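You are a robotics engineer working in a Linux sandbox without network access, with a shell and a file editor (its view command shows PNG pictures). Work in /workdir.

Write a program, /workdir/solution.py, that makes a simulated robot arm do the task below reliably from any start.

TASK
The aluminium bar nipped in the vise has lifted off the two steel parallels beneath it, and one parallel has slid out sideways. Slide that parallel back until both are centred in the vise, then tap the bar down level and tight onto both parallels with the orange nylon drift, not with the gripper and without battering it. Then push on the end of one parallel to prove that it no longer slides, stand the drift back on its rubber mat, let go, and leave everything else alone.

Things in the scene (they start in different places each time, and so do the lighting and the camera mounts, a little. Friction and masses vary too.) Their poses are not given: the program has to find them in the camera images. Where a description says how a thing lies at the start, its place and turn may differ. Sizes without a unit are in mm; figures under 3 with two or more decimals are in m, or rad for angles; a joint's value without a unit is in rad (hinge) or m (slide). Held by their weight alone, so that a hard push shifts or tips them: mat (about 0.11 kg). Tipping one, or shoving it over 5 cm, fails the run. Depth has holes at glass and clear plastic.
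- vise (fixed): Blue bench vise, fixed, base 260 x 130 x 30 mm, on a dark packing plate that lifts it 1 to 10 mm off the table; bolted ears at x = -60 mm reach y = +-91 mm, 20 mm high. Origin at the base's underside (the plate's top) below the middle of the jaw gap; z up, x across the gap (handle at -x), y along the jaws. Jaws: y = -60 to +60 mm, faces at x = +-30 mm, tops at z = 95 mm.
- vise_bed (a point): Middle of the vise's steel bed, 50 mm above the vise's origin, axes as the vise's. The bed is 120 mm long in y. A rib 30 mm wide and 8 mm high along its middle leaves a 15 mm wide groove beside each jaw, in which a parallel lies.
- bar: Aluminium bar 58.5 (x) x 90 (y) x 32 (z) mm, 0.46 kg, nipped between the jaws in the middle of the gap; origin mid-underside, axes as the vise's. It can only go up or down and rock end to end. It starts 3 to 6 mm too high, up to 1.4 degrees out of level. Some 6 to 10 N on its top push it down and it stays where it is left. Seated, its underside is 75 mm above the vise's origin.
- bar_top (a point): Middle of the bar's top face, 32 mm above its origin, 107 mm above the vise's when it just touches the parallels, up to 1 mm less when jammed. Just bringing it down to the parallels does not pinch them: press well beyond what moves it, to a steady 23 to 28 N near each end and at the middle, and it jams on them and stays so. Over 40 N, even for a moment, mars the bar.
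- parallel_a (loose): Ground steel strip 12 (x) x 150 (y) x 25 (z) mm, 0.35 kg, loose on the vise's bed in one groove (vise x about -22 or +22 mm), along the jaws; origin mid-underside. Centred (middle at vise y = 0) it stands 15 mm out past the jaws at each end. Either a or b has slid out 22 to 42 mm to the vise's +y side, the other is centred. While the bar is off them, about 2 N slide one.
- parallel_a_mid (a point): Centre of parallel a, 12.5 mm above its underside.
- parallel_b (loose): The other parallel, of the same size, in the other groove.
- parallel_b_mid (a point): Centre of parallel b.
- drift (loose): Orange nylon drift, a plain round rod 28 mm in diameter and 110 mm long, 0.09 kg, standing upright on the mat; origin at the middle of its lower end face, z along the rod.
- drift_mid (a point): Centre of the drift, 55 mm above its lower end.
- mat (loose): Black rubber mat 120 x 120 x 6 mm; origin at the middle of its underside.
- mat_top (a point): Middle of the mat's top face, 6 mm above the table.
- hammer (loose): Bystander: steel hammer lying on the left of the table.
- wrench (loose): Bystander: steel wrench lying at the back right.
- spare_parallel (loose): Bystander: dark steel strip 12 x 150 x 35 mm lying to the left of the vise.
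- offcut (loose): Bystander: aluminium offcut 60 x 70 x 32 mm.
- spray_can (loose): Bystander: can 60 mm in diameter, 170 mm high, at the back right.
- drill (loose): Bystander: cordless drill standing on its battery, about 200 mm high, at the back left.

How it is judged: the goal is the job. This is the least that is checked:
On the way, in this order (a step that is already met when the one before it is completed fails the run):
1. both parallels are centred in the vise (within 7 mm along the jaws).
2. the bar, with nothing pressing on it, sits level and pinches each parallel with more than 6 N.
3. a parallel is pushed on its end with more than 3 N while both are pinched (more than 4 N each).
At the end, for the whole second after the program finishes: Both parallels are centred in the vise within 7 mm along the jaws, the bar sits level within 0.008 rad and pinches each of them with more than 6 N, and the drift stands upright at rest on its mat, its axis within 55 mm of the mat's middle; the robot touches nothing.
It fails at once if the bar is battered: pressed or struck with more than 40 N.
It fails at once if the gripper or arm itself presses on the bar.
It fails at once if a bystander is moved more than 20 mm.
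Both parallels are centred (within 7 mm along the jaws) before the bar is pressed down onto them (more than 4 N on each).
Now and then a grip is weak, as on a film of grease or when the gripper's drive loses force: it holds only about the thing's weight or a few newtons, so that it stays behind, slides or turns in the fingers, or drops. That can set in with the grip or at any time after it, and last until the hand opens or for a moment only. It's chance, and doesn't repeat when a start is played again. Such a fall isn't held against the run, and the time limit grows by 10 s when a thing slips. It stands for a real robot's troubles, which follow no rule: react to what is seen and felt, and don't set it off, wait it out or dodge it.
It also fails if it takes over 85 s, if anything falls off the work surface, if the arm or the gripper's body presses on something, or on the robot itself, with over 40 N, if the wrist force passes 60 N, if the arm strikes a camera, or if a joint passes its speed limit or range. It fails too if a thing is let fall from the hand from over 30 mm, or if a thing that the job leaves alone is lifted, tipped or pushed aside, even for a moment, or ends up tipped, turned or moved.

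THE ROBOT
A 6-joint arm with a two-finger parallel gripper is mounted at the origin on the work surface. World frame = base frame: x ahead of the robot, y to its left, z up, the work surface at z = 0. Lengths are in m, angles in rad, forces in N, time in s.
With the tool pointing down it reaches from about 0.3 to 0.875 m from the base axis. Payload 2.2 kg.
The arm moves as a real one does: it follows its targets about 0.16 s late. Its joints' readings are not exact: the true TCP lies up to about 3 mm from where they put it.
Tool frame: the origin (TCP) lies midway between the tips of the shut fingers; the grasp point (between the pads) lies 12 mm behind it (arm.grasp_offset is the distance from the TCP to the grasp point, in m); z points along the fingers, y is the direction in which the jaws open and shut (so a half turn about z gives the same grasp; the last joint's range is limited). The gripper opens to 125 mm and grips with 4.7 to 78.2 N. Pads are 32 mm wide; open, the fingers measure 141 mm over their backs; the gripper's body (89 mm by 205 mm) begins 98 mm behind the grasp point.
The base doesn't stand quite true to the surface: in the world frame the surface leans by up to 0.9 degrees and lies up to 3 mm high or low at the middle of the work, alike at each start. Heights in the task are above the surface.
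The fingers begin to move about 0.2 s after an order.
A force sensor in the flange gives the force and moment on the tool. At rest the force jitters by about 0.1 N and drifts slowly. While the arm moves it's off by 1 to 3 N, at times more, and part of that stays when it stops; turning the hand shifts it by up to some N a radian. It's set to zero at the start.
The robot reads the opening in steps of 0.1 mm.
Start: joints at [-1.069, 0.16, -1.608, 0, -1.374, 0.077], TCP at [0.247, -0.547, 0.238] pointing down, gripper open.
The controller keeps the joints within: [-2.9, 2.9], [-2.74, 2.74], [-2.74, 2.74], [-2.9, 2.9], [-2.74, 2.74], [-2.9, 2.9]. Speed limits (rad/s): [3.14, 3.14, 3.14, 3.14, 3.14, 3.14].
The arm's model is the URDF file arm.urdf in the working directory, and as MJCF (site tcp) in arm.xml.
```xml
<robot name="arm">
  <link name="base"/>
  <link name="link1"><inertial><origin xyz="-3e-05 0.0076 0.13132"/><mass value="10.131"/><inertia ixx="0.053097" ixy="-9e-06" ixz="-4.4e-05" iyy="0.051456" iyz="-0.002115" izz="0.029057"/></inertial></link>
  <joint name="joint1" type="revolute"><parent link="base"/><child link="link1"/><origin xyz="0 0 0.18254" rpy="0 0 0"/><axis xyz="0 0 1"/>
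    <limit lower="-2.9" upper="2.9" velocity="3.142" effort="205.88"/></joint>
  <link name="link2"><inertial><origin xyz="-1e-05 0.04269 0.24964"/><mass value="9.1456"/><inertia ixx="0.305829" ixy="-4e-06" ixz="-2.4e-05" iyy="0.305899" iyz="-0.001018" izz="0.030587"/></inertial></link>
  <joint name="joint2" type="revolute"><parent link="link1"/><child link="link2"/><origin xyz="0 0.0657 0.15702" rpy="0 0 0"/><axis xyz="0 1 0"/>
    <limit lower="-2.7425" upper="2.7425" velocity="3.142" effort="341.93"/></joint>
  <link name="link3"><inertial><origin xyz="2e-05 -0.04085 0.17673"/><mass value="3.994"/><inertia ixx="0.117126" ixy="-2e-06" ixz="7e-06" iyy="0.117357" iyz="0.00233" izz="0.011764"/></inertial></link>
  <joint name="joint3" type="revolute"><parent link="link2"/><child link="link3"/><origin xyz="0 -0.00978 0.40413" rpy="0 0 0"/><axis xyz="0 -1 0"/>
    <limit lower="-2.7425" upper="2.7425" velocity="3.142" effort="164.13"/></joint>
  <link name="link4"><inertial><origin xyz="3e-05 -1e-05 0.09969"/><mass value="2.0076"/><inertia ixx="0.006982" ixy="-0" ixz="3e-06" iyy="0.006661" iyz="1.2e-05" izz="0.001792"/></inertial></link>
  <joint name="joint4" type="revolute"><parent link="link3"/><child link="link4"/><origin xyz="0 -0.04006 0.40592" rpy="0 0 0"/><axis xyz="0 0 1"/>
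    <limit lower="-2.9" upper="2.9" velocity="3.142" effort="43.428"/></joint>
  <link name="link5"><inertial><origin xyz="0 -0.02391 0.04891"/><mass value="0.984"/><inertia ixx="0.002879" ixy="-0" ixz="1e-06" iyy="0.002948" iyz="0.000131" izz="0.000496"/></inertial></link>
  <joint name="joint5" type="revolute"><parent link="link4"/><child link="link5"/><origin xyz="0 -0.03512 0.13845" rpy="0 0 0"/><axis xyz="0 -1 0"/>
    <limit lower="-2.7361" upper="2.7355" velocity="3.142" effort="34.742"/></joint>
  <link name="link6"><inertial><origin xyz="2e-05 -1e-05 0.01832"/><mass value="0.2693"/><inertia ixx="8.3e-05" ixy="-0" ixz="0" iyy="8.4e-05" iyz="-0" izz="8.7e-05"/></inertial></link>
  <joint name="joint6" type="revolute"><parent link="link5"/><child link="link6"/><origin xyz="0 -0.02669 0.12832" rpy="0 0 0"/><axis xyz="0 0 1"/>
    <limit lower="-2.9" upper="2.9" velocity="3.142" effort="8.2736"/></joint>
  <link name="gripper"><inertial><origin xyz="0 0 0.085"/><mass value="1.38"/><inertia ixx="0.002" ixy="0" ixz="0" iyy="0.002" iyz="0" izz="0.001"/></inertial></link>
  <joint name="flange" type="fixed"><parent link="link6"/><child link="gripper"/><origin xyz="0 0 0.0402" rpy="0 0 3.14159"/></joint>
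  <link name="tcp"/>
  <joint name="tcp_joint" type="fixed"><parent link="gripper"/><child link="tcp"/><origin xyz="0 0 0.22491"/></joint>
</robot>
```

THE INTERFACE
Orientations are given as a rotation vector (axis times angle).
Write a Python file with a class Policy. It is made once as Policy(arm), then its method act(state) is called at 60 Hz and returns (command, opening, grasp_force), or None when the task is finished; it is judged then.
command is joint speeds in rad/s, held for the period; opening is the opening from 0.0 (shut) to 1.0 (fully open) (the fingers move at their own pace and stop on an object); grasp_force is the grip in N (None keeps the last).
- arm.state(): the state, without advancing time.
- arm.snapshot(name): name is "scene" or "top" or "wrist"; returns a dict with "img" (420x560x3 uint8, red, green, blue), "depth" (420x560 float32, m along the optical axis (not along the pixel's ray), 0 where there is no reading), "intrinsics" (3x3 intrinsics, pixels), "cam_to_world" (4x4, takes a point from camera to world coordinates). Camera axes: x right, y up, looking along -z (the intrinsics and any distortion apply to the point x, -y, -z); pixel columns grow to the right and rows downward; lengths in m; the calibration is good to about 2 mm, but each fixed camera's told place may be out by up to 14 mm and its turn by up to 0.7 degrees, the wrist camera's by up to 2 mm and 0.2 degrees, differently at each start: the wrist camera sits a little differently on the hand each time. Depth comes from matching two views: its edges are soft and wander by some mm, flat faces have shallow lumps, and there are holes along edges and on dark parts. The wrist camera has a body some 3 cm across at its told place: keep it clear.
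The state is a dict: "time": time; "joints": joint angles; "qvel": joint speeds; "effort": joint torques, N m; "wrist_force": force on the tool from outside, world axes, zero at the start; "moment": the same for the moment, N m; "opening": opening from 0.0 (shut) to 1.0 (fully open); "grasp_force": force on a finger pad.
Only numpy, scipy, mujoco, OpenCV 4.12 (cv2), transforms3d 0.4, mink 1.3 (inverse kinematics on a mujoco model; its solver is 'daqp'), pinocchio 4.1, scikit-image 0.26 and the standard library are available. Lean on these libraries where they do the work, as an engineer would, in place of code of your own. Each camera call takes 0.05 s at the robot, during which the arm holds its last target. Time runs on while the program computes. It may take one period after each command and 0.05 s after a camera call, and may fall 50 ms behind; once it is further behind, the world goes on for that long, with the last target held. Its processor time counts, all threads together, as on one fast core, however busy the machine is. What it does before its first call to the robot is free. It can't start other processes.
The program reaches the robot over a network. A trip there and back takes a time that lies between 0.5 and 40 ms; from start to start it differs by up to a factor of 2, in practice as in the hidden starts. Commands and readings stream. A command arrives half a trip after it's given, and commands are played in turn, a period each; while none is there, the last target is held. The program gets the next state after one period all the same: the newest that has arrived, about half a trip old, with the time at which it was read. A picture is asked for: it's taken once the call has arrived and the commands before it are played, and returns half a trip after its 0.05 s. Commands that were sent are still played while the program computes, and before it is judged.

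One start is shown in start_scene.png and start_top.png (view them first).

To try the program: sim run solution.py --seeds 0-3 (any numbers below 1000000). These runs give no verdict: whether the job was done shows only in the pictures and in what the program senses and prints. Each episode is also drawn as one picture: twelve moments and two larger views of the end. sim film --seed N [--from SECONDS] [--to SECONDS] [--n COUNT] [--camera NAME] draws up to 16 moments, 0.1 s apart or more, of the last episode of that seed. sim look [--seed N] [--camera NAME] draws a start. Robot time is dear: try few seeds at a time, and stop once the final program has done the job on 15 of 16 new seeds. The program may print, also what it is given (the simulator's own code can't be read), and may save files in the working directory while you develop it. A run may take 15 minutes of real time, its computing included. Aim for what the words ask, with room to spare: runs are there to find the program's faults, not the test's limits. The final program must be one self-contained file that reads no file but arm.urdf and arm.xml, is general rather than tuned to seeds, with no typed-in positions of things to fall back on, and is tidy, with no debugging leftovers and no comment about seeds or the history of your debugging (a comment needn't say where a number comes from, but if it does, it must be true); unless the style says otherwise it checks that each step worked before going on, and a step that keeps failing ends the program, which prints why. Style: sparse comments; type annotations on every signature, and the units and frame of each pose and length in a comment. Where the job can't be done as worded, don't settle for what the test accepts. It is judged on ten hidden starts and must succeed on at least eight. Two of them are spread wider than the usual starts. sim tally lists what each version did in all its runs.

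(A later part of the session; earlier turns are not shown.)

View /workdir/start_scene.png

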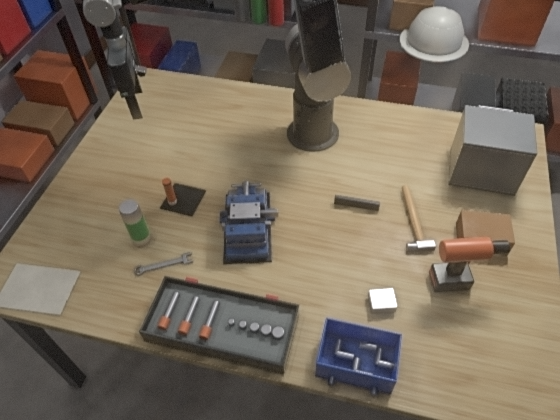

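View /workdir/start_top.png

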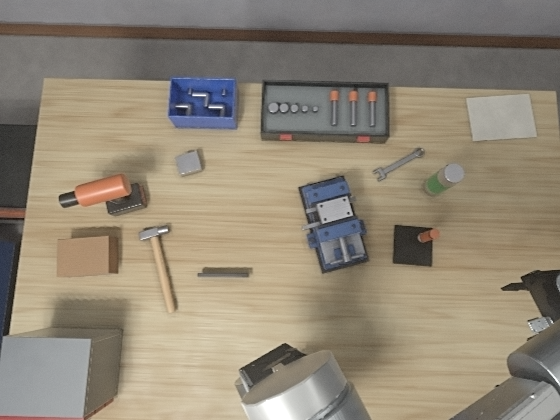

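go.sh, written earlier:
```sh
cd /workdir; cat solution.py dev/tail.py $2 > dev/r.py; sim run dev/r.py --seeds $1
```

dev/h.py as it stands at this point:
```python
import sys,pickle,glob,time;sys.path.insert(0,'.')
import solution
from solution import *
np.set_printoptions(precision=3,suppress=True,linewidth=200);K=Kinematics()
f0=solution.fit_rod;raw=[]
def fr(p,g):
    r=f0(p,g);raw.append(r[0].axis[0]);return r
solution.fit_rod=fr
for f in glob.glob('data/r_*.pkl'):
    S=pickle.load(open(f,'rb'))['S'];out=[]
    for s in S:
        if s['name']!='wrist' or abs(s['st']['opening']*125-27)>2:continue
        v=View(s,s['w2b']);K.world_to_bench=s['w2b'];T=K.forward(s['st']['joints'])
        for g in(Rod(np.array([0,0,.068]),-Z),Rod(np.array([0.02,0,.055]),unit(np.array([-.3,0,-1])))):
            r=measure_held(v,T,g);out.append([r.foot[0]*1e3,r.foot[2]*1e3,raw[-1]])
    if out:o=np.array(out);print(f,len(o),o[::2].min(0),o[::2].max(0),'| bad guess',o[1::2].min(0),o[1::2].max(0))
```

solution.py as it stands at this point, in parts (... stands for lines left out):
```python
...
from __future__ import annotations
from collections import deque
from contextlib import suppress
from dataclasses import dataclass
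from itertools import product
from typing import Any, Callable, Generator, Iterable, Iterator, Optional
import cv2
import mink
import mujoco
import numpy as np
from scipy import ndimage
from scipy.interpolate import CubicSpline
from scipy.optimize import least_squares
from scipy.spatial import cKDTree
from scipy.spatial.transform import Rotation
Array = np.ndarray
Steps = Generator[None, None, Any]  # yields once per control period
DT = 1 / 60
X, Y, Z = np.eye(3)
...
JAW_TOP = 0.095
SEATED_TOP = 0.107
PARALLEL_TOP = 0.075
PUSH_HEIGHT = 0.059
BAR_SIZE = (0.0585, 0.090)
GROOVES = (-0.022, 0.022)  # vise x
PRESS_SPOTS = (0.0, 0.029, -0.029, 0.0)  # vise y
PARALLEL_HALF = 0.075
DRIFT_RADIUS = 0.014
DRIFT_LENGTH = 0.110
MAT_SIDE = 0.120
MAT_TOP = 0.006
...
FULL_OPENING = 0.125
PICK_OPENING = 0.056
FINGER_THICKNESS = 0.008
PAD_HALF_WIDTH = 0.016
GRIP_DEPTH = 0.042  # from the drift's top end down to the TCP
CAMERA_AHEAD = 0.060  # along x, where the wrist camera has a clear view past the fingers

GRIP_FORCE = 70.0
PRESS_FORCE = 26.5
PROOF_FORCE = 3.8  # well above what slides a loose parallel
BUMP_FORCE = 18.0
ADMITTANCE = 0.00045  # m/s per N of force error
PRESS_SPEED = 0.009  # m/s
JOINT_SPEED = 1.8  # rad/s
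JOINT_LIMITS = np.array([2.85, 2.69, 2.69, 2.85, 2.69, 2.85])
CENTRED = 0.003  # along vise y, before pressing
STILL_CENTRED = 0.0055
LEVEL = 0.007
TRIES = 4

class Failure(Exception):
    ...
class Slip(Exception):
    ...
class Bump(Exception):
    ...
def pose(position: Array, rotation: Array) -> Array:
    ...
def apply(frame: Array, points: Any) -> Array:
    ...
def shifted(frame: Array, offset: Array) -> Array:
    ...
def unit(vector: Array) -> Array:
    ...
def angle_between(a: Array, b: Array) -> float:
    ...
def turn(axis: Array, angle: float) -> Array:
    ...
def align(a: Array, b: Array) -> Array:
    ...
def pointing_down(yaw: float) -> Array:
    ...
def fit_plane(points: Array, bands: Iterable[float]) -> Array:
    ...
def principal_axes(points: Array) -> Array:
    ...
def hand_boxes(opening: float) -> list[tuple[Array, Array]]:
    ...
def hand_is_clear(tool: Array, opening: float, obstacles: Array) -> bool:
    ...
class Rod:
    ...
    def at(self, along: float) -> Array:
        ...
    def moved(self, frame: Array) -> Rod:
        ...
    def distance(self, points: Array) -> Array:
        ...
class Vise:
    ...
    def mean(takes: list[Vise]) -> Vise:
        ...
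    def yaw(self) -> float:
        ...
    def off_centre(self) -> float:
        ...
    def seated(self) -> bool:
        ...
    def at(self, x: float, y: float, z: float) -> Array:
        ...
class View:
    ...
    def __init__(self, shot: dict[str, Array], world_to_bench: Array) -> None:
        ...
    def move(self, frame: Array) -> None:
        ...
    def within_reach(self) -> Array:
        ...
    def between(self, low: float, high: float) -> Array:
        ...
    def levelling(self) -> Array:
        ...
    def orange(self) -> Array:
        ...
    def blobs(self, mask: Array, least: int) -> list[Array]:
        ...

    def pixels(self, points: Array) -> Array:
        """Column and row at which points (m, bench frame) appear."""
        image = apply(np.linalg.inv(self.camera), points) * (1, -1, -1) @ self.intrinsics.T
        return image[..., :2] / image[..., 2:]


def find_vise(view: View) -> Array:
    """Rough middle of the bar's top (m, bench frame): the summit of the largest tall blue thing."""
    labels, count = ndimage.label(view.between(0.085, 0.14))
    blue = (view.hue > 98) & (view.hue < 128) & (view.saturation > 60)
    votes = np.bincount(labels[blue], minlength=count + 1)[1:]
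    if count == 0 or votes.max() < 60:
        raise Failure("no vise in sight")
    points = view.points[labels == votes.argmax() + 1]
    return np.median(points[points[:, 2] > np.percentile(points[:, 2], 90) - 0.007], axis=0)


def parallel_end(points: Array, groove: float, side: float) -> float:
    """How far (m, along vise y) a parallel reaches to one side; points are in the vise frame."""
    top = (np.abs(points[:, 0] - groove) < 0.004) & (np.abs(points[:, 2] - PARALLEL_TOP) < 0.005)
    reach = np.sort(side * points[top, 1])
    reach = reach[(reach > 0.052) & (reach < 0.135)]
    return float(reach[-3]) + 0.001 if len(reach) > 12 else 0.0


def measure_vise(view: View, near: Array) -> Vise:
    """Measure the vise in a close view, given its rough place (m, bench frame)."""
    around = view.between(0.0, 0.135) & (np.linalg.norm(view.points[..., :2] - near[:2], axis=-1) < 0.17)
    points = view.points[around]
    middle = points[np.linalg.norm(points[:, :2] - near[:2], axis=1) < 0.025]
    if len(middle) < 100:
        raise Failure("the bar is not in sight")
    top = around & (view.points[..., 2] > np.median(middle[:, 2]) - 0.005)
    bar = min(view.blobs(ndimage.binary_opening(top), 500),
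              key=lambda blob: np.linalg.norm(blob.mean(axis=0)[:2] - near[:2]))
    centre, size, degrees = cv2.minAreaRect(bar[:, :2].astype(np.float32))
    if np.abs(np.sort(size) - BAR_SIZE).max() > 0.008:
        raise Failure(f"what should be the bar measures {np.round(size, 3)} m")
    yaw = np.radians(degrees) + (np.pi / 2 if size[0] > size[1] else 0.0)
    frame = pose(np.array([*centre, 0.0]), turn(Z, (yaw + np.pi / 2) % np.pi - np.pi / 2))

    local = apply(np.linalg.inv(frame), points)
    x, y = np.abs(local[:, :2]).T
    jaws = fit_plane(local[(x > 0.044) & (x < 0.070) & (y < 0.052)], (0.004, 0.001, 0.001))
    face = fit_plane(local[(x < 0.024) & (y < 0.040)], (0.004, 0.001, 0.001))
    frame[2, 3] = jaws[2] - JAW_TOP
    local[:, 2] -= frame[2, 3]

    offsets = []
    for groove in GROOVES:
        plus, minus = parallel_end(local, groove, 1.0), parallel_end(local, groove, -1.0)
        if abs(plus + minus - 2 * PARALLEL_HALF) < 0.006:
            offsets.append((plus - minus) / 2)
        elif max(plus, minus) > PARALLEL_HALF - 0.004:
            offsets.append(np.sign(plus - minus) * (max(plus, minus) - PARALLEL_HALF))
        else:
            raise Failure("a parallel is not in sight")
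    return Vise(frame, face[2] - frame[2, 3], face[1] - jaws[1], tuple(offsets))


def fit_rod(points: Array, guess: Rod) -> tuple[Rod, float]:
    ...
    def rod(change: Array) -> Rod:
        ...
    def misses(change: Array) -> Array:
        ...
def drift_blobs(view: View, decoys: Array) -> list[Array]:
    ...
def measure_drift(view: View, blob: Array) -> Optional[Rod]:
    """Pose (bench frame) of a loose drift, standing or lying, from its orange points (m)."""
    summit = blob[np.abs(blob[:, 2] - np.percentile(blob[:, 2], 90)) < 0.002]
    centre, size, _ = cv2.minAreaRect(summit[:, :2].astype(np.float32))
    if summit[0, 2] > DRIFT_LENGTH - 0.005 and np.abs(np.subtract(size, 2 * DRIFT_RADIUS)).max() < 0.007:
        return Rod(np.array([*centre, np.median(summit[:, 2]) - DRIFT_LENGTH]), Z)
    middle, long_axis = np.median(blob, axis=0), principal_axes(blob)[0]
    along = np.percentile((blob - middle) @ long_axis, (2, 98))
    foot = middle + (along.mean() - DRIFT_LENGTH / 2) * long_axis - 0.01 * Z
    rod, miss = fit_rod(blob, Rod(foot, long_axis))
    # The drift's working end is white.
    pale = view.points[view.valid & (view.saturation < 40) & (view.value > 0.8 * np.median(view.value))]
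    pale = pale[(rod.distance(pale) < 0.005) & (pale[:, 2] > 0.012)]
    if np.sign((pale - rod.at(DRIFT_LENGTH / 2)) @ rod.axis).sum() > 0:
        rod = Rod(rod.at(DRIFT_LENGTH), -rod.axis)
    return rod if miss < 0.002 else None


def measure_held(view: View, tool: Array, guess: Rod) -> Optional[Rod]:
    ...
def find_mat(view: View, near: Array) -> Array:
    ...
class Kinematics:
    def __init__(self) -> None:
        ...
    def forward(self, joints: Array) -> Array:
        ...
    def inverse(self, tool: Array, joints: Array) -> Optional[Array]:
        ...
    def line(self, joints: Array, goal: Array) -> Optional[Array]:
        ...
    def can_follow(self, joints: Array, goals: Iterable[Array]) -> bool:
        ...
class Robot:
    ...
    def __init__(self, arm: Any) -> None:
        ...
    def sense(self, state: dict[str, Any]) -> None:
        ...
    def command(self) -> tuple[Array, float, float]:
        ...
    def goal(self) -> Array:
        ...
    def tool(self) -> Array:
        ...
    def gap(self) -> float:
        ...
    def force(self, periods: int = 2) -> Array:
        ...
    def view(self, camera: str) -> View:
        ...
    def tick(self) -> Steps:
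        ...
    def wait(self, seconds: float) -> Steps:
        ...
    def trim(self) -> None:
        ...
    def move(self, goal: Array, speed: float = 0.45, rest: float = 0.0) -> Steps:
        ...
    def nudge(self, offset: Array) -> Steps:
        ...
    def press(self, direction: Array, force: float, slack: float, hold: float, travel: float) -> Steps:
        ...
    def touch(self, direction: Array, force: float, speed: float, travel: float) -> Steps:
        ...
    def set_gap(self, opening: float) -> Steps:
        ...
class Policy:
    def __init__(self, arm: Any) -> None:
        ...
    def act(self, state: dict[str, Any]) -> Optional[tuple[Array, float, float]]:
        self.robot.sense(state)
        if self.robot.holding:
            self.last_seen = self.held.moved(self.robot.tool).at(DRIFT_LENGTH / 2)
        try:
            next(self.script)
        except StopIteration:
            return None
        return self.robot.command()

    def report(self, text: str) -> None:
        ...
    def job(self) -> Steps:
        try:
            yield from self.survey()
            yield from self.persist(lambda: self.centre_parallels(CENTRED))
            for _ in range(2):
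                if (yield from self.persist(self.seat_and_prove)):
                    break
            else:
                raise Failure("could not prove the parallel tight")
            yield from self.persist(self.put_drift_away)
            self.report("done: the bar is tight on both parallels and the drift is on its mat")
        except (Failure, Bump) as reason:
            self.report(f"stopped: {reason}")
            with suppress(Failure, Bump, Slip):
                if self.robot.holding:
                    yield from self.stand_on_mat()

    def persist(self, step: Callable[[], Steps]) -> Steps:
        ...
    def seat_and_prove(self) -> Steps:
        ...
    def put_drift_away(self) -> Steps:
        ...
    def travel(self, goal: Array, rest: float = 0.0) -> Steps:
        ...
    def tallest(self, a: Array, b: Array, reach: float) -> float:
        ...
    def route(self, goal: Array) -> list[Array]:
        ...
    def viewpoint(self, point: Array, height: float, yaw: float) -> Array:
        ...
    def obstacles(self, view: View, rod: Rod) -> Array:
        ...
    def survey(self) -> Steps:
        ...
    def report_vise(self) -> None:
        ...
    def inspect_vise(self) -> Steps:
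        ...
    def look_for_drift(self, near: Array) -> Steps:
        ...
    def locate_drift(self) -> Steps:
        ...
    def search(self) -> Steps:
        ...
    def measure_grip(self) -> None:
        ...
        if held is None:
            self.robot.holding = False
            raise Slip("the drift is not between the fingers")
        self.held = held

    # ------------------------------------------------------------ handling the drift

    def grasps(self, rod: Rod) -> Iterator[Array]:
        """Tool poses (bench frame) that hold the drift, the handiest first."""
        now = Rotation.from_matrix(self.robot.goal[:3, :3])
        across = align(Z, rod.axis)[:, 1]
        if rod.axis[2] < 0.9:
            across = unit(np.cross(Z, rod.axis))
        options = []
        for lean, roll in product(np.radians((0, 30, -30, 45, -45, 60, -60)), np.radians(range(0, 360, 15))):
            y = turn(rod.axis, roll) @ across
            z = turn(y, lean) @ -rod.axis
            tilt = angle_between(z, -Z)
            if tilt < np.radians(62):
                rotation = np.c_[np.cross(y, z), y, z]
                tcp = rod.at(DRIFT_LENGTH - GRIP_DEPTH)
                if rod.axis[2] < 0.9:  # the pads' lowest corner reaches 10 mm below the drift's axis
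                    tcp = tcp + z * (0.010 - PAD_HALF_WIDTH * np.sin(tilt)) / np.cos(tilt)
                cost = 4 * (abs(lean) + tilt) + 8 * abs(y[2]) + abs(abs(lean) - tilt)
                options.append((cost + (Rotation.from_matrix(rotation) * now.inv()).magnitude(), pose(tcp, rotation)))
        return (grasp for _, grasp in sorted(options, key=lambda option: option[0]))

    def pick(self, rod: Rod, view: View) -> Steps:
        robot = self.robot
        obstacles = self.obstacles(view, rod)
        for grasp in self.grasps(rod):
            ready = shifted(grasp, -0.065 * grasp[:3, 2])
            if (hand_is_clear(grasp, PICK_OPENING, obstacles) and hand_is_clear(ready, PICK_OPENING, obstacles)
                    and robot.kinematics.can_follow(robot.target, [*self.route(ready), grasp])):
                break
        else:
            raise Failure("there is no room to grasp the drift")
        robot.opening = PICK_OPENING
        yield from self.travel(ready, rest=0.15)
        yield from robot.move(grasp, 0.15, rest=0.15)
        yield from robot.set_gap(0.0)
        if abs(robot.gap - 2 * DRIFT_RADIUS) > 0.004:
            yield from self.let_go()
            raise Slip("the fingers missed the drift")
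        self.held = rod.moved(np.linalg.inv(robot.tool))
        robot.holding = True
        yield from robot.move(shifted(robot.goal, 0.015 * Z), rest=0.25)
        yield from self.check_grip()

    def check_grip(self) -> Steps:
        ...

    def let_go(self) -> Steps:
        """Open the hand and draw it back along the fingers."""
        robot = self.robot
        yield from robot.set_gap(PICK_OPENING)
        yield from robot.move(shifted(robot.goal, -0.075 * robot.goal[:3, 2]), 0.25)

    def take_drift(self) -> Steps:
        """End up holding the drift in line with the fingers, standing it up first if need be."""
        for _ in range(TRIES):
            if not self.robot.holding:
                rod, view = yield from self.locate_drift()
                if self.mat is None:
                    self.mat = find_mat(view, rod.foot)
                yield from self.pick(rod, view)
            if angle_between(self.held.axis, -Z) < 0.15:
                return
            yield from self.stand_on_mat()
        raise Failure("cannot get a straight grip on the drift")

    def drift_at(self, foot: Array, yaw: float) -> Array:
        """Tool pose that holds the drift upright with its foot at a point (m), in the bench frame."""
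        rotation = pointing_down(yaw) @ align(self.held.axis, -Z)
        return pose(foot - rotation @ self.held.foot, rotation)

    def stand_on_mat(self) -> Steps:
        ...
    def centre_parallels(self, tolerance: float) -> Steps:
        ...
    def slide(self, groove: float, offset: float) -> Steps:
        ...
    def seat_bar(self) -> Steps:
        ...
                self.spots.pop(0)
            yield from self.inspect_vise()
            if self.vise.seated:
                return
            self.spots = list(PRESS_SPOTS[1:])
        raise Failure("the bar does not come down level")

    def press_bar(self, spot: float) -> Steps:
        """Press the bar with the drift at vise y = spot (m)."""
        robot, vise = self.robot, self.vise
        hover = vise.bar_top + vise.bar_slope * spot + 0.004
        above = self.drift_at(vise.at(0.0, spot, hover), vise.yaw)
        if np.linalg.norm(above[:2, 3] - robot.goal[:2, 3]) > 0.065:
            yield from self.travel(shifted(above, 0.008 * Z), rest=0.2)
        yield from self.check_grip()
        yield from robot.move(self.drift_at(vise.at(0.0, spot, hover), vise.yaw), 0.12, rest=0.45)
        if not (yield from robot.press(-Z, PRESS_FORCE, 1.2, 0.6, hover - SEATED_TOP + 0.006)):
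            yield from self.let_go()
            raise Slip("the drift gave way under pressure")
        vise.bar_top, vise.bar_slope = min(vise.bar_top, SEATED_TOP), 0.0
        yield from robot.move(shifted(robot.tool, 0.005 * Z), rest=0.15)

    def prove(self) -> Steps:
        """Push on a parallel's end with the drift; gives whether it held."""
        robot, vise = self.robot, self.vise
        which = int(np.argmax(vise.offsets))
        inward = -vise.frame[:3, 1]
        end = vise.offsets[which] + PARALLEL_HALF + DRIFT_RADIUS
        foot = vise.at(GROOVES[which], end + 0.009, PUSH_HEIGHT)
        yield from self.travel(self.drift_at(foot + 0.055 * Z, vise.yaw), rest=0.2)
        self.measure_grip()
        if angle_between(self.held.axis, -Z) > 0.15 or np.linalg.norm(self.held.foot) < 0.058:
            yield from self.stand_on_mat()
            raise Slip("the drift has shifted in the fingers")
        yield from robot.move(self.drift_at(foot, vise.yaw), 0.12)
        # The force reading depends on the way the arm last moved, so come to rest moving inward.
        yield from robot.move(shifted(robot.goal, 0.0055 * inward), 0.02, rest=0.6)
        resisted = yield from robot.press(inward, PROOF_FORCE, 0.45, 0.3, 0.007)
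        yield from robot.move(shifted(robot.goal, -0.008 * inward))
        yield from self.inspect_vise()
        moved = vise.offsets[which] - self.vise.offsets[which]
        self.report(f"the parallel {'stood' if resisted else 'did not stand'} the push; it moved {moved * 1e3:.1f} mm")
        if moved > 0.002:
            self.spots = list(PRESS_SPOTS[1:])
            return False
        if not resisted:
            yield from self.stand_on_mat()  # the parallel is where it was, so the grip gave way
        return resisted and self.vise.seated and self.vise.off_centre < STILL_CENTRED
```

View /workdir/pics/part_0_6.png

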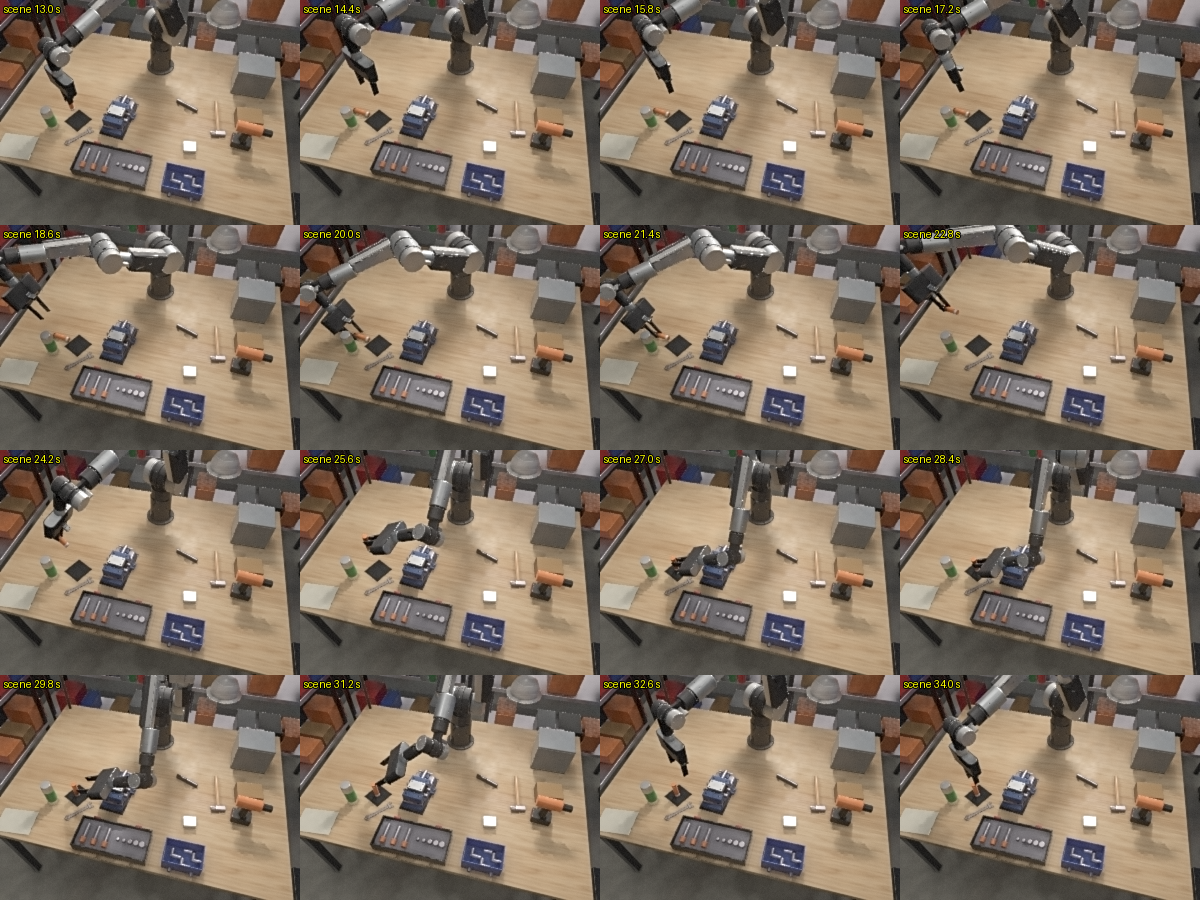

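```bash
cd /workdir; python - <<'E'
s=open('solution.py').read()
def rep(a,b):
    global s
    assert s.count(a)==1,(a,s.count(a)); s=s.replace(a,b)
def between(a,b,new):
    global s
    i=s.index(a);j=s.index(b,i) if b else len(s);s=s[:i]+new+s[j:]
between("    def grasps(","        yield from self.travel(ready",'''    def grasps(self, rod: Rod) -> Iterator[tuple[Array, float]]:
        """Tool poses (bench frame) and openings (m) for taking the drift, the handiest first."""
        now = self.robot.goal[:3, :3]
        standing = rod.axis[2] > 0.99
        across = align(Z, rod.axis)[:, 1] if standing else unit(np.cross(Z, rod.axis))
        leans = (0,) if standing else (0, 30, -30, 45, -45, 60, -60)
        options = []
        for lean, roll in product(np.radians(leans), np.radians(range(0, 360, 15))):
            y = turn(rod.axis, roll) @ across
            z = turn(y, lean) @ -rod.axis
            tilt = angle_between(z, -Z)
            if tilt < np.radians(62):
                rotation = np.c_[np.cross(y, z), y, z]
                swing = np.arccos(np.clip((np.trace(rotation.T @ now) - 1) / 2, -1, 1))
                # On a fallen drift the pads' lowest corner reaches 10 mm past its axis.
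                reach = (0.010 - PAD_HALF_WIDTH * np.cos(lean)) / abs(np.sin(lean)) if lean else 0.0
                cost = 4 * (abs(lean) + tilt) + 8 * abs(y[2]) + abs(abs(lean) - tilt) + swing
                options.append((cost, rotation, reach))
        options.sort(key=lambda option: option[0])
        depths = (GRIP_DEPTH,) if standing else (GRIP_DEPTH, 0.058, 0.026, 0.012)
        for opening, depth, (_, rotation, reach) in product((PICK_OPENING, 0.038), depths, options[:40]):
            yield pose(rod.at(DRIFT_LENGTH - depth) + reach * rotation[:, 2], rotation), opening

    def pick(self, rod: Rod, view: View) -> Steps:
        robot = self.robot
        obstacles = self.obstacles(view, rod)
        for grasp, opening in self.grasps(rod):
            ready = shifted(grasp, -0.065 * grasp[:3, 2])
            if (hand_is_clear(grasp, opening, obstacles) and hand_is_clear(ready, opening, obstacles)
                    and robot.kinematics.can_follow(robot.target, [*self.route(ready), grasp])):
                break
        else:
            raise Failure("there is no room to grasp the drift")
        robot.opening = opening
''')
between("    def take_drift(","    def drift_at(",'''    @property
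    def grip_is_straight(self) -> bool:
        """Whether the drift is in line with the fingers, deep in them, and yet well clear of their tips."""
        return angle_between(self.held.axis, -Z) < 0.15 and 0.058 < self.held.foot[2] < 0.082

    def take_drift(self) -> Steps:
        """End up with a straight grip on the drift, standing it up first if need be."""
        for _ in range(TRIES):
            fell_on_vise = False
            if not self.robot.holding:
                rod, view = yield from self.locate_drift()
                if self.mat is None:
                    self.mat = find_mat(view, rod.foot)
                fell_on_vise = np.linalg.norm(self.last_seen - self.vise.at(0.0, 0.0, 0.0)) < 0.2
                yield from self.pick(rod, view)
            if self.grip_is_straight:
                return
            yield from self.stand_on_mat()
            if fell_on_vise:
                yield from self.inspect_vise()
                yield from self.centre_parallels(STILL_CENTRED)
        raise Failure("cannot get a straight grip on the drift")

''')
rep("if angle_between(self.held.axis, -Z) > 0.15 or np.linalg.norm(self.held.foot) < 0.058:","if not self.grip_is_straight:")
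rep("PROOF_FORCE, 0.45, 0.3, 0.007","PROOF_FORCE, 0.5, 0.2, 0.007")
rep("JOINT_SPEED = 1.8","JOINT_SPEED = 2.1")
rep('''        if self.robot.holding:
            self.last_seen = self.held.moved(self.robot.tool).at(DRIFT_LENGTH / 2)
''','''        if self.robot.holding:
            self.last_seen = self.held.moved(self.robot.tool).at(DRIFT_LENGTH / 2)
''')
open('solution.py','w').write(s)
E
cat > dev/i.py <<'E'
import sys,pickle,glob,time;sys.path.insert(0,'.')
from solution import *
np.set_printoptions(precision=3,suppress=True,linewidth=200)
for f in sys.argv[1:]:
    S=pickle.load(open(f,'rb'))['S'];s=S[-1];p=Policy(None);p.robot.sense(s['st']);p.robot.kinematics.world_to_bench=s['w2b']
    top=View(S[0],np.eye(4));top.move(top.levelling());p.scenery=top.points[ndimage.binary_opening(top.between(0.015, 0.215))]
    v=View(s,s['w2b']);rod=measure_drift(v,max(drift_blobs(v,p.decoys),key=len));p.last_seen=rod.at(.055);print(rod)
    ob=p.obstacles(v,rod);t=time.time();n=0
    for i,(g,o) in enumerate(p.grasps(rod)):
        r=shifted(g,-.065*g[:3,2])
        if hand_is_clear(g,o,ob) and hand_is_clear(r,o,ob):
            h=rod.moved(np.linalg.inv(g));print(i,o,g[:3,3],g[:3,2],h,p.robot.kinematics.can_follow(p.robot.target,[*p.route(r),g]),round(time.time()-t,2));n+=1
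            if n>8:break
    print(len(ob),time.time()-t)
E
OMP_NUM_THREADS=1 python dev/i.py data/r_1ce324.pkl
```

```text
Rod(foot=array([ 0.499, -0.156,  0.009]), axis=array([0.415, 0.508, 0.755]))
74 0.056 [ 0.52  -0.129  0.046] [ 0.018  0.377 -0.926] Rod(foot=array([-0.045,  0.   ,  0.024]), axis=array([ 0.866, -0.   , -0.5  ])) True 0.17
75 0.056 [ 0.521 -0.13   0.05 ] [-0.275  0.222 -0.935] Rod(foot=array([-0.037,  0.   ,  0.039]), axis=array([ 0.707, -0.   , -0.707])) True 0.19
78 0.056 [ 0.521 -0.13   0.05 ] [-0.275  0.222 -0.935] Rod(foot=array([0.037, 0.   , 0.039]), axis=array([-0.707, -0.   , -0.707])) True 0.21
235 0.038 [ 0.521 -0.13   0.05 ] [-0.275  0.222 -0.935] Rod(foot=array([-0.037,  0.   ,  0.039]), axis=array([ 0.707, -0.   , -0.707])) True 0.49
238 0.038 [ 0.521 -0.13   0.05 ] [-0.275  0.222 -0.935] Rod(foot=array([0.037, 0.   , 0.039]), axis=array([-0.707, -0.   , -0.707])) True 0.52
15217 0.6552989482879639
```

```bash
cd /workdir; python - <<'E'
s=open('solution.py').read()
def rep(a,b):
    global s
    assert s.count(a)==1,(a,s.count(a)); s=s.replace(a,b)
def between(a,b,new):
    global s
    i=s.index(a);j=s.index(b,i) if b else len(s);s=s[:i]+new+s[j:]
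between("def find_vise(","def parallel_end",'''def find_vise(view: View) -> Array:
    """Rough middle of the bar's top (m, bench frame): the summit of the largest plateau at its height."""
    plateaus = [blob for blob in view.blobs(view.between(0.085, 0.17), 600)
                if np.percentile(blob[:, 2], 90) < 0.135]
    if not plateaus:
        raise Failure("no vise in sight")
    points = max(plateaus, key=len)
    return np.median(points[np.abs(points[:, 2] - np.percentile(points[:, 2], 90)) < 0.007], axis=0)


''')
between("    top = around & (view","    centre, size, degrees",'''    tops = view.blobs(ndimage.binary_opening(around & (view.points[..., 2] > np.median(middle[:, 2]) - 0.005)), 500)
    if not tops:
        raise Failure("the bar is not in sight")
    bar = min(tops, key=lambda blob: np.linalg.norm(blob.mean(axis=0)[:2] - near[:2]))
''')
rep('''    along = np.percentile((blob - middle) @ long_axis, (2, 98))
''','''    long_axis = long_axis * np.copysign(1.0, long_axis[2])
    along = np.percentile((blob - middle) @ long_axis, (2, 98))
''')
rep("    if np.sign((pale","    if rod.axis[2] < 0.3 and np.sign((pale")
rep("    # The drift's working end is white.\n","    # If it lies flat enough to be taken either way round, keep its white end for the foot.\n")
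between("    def press_bar(","    def prove(",'''    def press_bar(self, spot: float) -> Steps:
        """Press the bar with the drift at vise y = spot (m)."""
        robot, vise = self.robot, self.vise
        hover = vise.bar_top + vise.bar_slope * spot + 0.004  # m, vise z
        foot = vise.at(0.0, spot, hover)
        if np.linalg.norm(foot[:2] - robot.goal[:2, 3]) > 0.07 or robot.goal[2, 3] > foot[2] + 0.085:
            yield from self.travel(self.drift_at(foot + 0.008 * Z, vise.yaw), rest=0.2)
        yield from self.check_grip()
        unloaded = robot.force(6)
        yield from robot.move(self.drift_at(foot, vise.yaw), 0.12, rest=0.45)
        if (robot.force(12) - unloaded) @ Z > 3.0:
            yield from robot.move(shifted(robot.tool, 0.008 * Z), rest=0.3)
            raise Slip("the drift met the bar too soon")
        if not (yield from robot.press(-Z, PRESS_FORCE, 1.2, 0.6, hover - SEATED_TOP + 0.006)):
            yield from self.let_go()
            raise Slip("the drift gave way under pressure")
        vise.bar_top, vise.bar_slope = min(vise.bar_top, SEATED_TOP), 0.0
        yield from robot.move(shifted(robot.tool, 0.005 * Z), rest=0.25)

''')
open('solution.py','w').write(s)
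E
cat > dev/j.py <<'E'
import sys,pickle,glob;sys.path.insert(0,'.')
from solution import *
np.set_printoptions(precision=3,suppress=True,linewidth=200);seen=set()
for f in glob.glob('data/r_*.pkl'):
    S=pickle.load(open(f,'rb'))['S'];k=round(S[0]['cam_to_world'][0,3],5)
    if k in seen:continue
    seen.add(k);top=View(S[0],np.eye(4));top.move(top.levelling())
    print(find_vise(top),[(len(b),round(np.percentile(b[:,2],90),3)) for b in top.blobs(top.between(.085,.17),200)],[(len(b),b[:,2].max().round(3)) for b in drift_blobs(top,np.empty((0,3))) if b[:,2].max()>.07],end=' ')
    if len(S)>1:c=View(S[1],np.eye(4));c.move(c.levelling());print(find_vise(c),end='')
    print()
E
python dev/j.py; sh dev/go.sh 11-14 dev/drop.py
```

```text
[ 0.534 -0.047  0.118] [(479, np.float64(0.169)), (1978, np.float64(0.119))] [(1125, np.float64(0.202)), (166, np.float64(0.12))] [ 0.554 -0.045  0.118]
[0.535 0.091 0.118] [(512, np.float64(0.169)), (2099, np.float64(0.119))] [(192, np.float64(0.121))] [0.54  0.099 0.118]
[0.534 0.08  0.114] [(1908, np.float64(0.115)), (494, np.float64(0.169)), (449, np.float64(0.162))] [(1246, np.float64(0.2)), (186, np.float64(0.119))] 
[0.556 0.06  0.119] [(484, np.float64(0.169)), (2022, np.float64(0.12))] [(1134, np.float64(0.199)), (137, np.float64(0.12))] [0.571 0.062 0.121]
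[ 0.524 -0.144  0.118] [(257, np.float64(0.166)), (425, np.float64(0.169)), (2083, np.float64(0.119)), (259, np.float64(0.164))] [(1132, np.float64(0.202)), (145, np.float64(0.121))] [ 0.527 -0.13   0.12 ]
[ 0.545 -0.15   0.117] [(480, np.float64(0.168)), (1949, np.float64(0.118))] [(204, np.float64(0.118))] [ 0.553 -0.145  0.117]
[0.553 0.161 0.116] [(450, np.float64(0.168)), (1968, np.float64(0.117)), (382, np.float64(0.163))] [(140, np.float64(0.122)), (1239, np.float64(0.202))] 
[ 0.546 -0.111  0.116] [(492, np.float64(0.168)), (1915, np.float64(0.117)), (417, np.float64(0.161))] [(1117, np.float64(0.201)), (186, np.float64(0.119))] 
[ 0.6   -0.047  0.118] [(2036, np.float64(0.119)), (516, np.float64(0.168)), (441, np.float64(0.162))] [(1091, np.float64(0.201)), (182, np.float64(0.118))] [ 0.593 -0.045  0.118]
[ 0.502 -0.117  0.119] [(449, np.float64(0.168)), (2075, np.float64(0.12)), (337, np.float64(0.159))] [(1198, np.float64(0.202)), (151, np.float64(0.119)), (173, np.float64(0.075))] [ 0.508 -0.112  0.119]
[0.543 0.043 0.113] [(433, np.float64(0.168)), (1874, np.float64(0.115))] [(1147, np.float64(0.2)), (176, np.float64(0.114))] [0.558 0.031 0.114]
seed 11: ran (79.72 s, 0.21 s of it while the program computed)
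  peaks (forces smoothed over 0.04 s; joint_speed as a share of its limit): {'wrist_N': 25.93, 'joint_speed': 0.65}
  printed:
      2.5 s: parallels +41.9 and +2.0 mm off centre, bar +4.5 mm high, slope +0.0078
      8.8 s: parallels -0.6 and +2.6 mm off centre, bar +4.6 mm high, slope +0.0092
     10.9   [dev] pick [ 0.335 -0.388  0.008] [0. 0. 1.]
            held [-0.002  0.     0.068] [ 0. -0. -1.]
     15.1   [dev] loosen at [ 0.394 -0.298  0.211]
     15.3   [dev] weak=True gf 0.0 gap 27.9 persist/seat_and_prove/seat_bar/press_bar/travel/move
     15.6   [dev] weak=False gf 0.0 gap 21.7 persist/seat_and_prove/seat_bar/press_bar/travel/move/wait
     15.9 s: the drift has left the fingers
     18.6   [dev] pick [ 0.48  -0.152  0.009] [0.56 0.4  0.73]
            held [-0.038 -0.     0.039] [ 0.71  0.   -0.71]
     32.5 s: parallels +5.0 and +2.7 mm off centre, bar +4.6 mm high, slope +0.0089
     34.7   [dev] pick [ 0.352 -0.408  0.008] [0. 0. 1.]
            held [-0.002  0.     0.068] [ 0. -0. -1.]
     37.4   [dev] weak=True gf 52.4 gap 27.1 persist/seat_and_prove/seat_bar/press_bar/travel/move
     37.8   [dev] weak=False gf 0.0 gap 19.4 persist/seat_and_prove/seat_bar/press_bar/travel/move/wait
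     38.1 s: the drift has left the fingers
     40.2   [dev] pick [ 0.351 -0.409  0.008] [0. 0. 1.]
            held [-0.002  0.     0.068] [ 0. -0. -1.]
     63.6 s: parallels +4.6 and +2.3 mm off centre, bar -0.3 mm high, slope +0.0030
     72.1 s: parallels +4.1 and +2.7 mm off centre, bar -0.4 mm high, slope +0.0026
     72.1 s: the parallel stood the push; it moved 0.4 mm
     78.2 s: done: the bar is tight on both parallels and the drift is on its mat
    /workdir/data/r_4c10d0.pkl
seed 12: ran (12.51 s)
  peaks (forces smoothed over 0.04 s; joint_speed as a share of its limit): {'wrist_N': 2.74, 'joint_speed': 0.42}
  printed:
      3.1 s: parallels +25.4 and +1.2 mm off centre, bar +4.7 mm high, slope -0.0196
      8.7 s: parallels +1.5 and +1.5 mm off centre, bar +4.7 mm high, slope -0.0205
     11.2 s: stopped: no mat in sight
    /workdir/data/r_65e885.pkl
seed 13: ran (71.43 s, 0.07 s of it while the program computed)
  peaks (forces smoothed over 0.04 s; joint_speed as a share of its limit): {'wrist_N': 26.45, 'joint_speed': 0.55}
  printed:
      2.9 s: parallels +40.2 and +1.6 mm off centre, bar +5.4 mm high, slope -0.0207
      9.0 s: parallels -0.8 and +1.6 mm off centre, bar +5.5 mm high, slope -0.0209
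     11.2   [dev] pick [ 0.386 -0.295  0.008] [0. 0. 1.]
            held [-0.002  0.     0.069] [ 0. -0. -1.]
     14.5   [dev] loosen at [ 0.388 -0.297  0.192]
     14.7   [dev] weak=True gf 0.0 gap 27.9 persist/seat_and_prove/seat_bar/press_bar/travel/move
     15.1   [dev] weak=False gf 0.0 gap 21.7 persist/seat_and_prove/seat_bar/press_bar/travel/move/wait
     15.4 s: the drift has left the fingers
     18.2   [dev] pick [ 0.296 -0.292  0.017] [-1.    0.02  0.  ]
     21.8   [dev] grip [-48.    0.1  50. ] [-45.5   0.   47.8] [ 0.71 -0.   -0.71]
            held [-0.045  0.     0.048] [ 0.71 -0.   -0.71]
     32.1   [dev] pick [ 0.387 -0.273  0.008] [0. 0. 1.]
            held [-0.002  0.     0.069] [ 0. -0. -1.]
     55.7 s: parallels -0.4 and +1.4 mm off centre, bar -0.4 mm high, slope +0.0023
     63.9 s: parallels +0.2 and +1.5 mm off centre, bar -0.4 mm high, slope +0.0031
     63.9 s: the parallel stood the push; it moved -0.1 mm
     70.0 s: done: the bar is tight on both parallels and the drift is on its mat
    /workdir/data/r_fc8783.pkl
seed 14: ran (52.33 s, 0.09 s of it while the program computed)
  peaks (forces smoothed over 0.04 s; joint_speed as a share of its limit): {'wrist_N': 25.92, 'joint_speed': 0.6}
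  printed:
      2.2 s: parallels +34.8 and -0.1 mm off centre, bar +3.3 mm high, slope +0.0065
      8.2 s: parallels -0.6 and -0.4 mm off centre, bar +3.3 mm high, slope +0.0078
      9.6   [dev] pick [ 0.545 -0.364  0.008] [0. 0. 1.]
            held [-0.002  0.     0.068] [ 0. -0. -1.]
     14.1   [dev] loosen at [ 0.527 -0.126  0.212]
     14.3   [dev] weak=True gf 0.0 gap 27.9 persist/seat_and_prove/seat_bar/press_bar/travel/wait
     14.4   [dev] grip [-2.5  0.  68.1] [-3.5  0.  79.3] [ 0. -0. -1.]
     14.7   [dev] weak=False gf 70.0 gap 27.1 persist/seat_and_prove/seat_bar/press_bar/check_grip/touch/nudge
     15.9 s: the grip on the drift is weak
     16.8   [dev] pick [ 0.525 -0.128  0.118] [0. 0. 1.]
            held [-0.002  0.     0.068] [ 0. -0. -1.]
     37.3 s: parallels -0.9 and -0.1 mm off centre, bar -0.3 mm high, slope +0.0019
     45.3 s: parallels -0.7 and -0.8 mm off centre, bar -0.3 mm high, slope +0.0022
     45.3 s: the parallel stood the push; it moved 0.7 mm
     50.9 s: done: the bar is tight on both parallels and the drift is on its mat
    /workdir/data/r_a67500.pkl
seed 11 drawn, picture: /workdir/pics/film_31_11.png
seed 12 drawn, picture: /workdir/pics/film_31_12.png
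seed 13 drawn, picture: /workdir/pics/film_31_13.png
seed 14 drawn, picture: /workdir/pics/film_31_14.png
4 run
```

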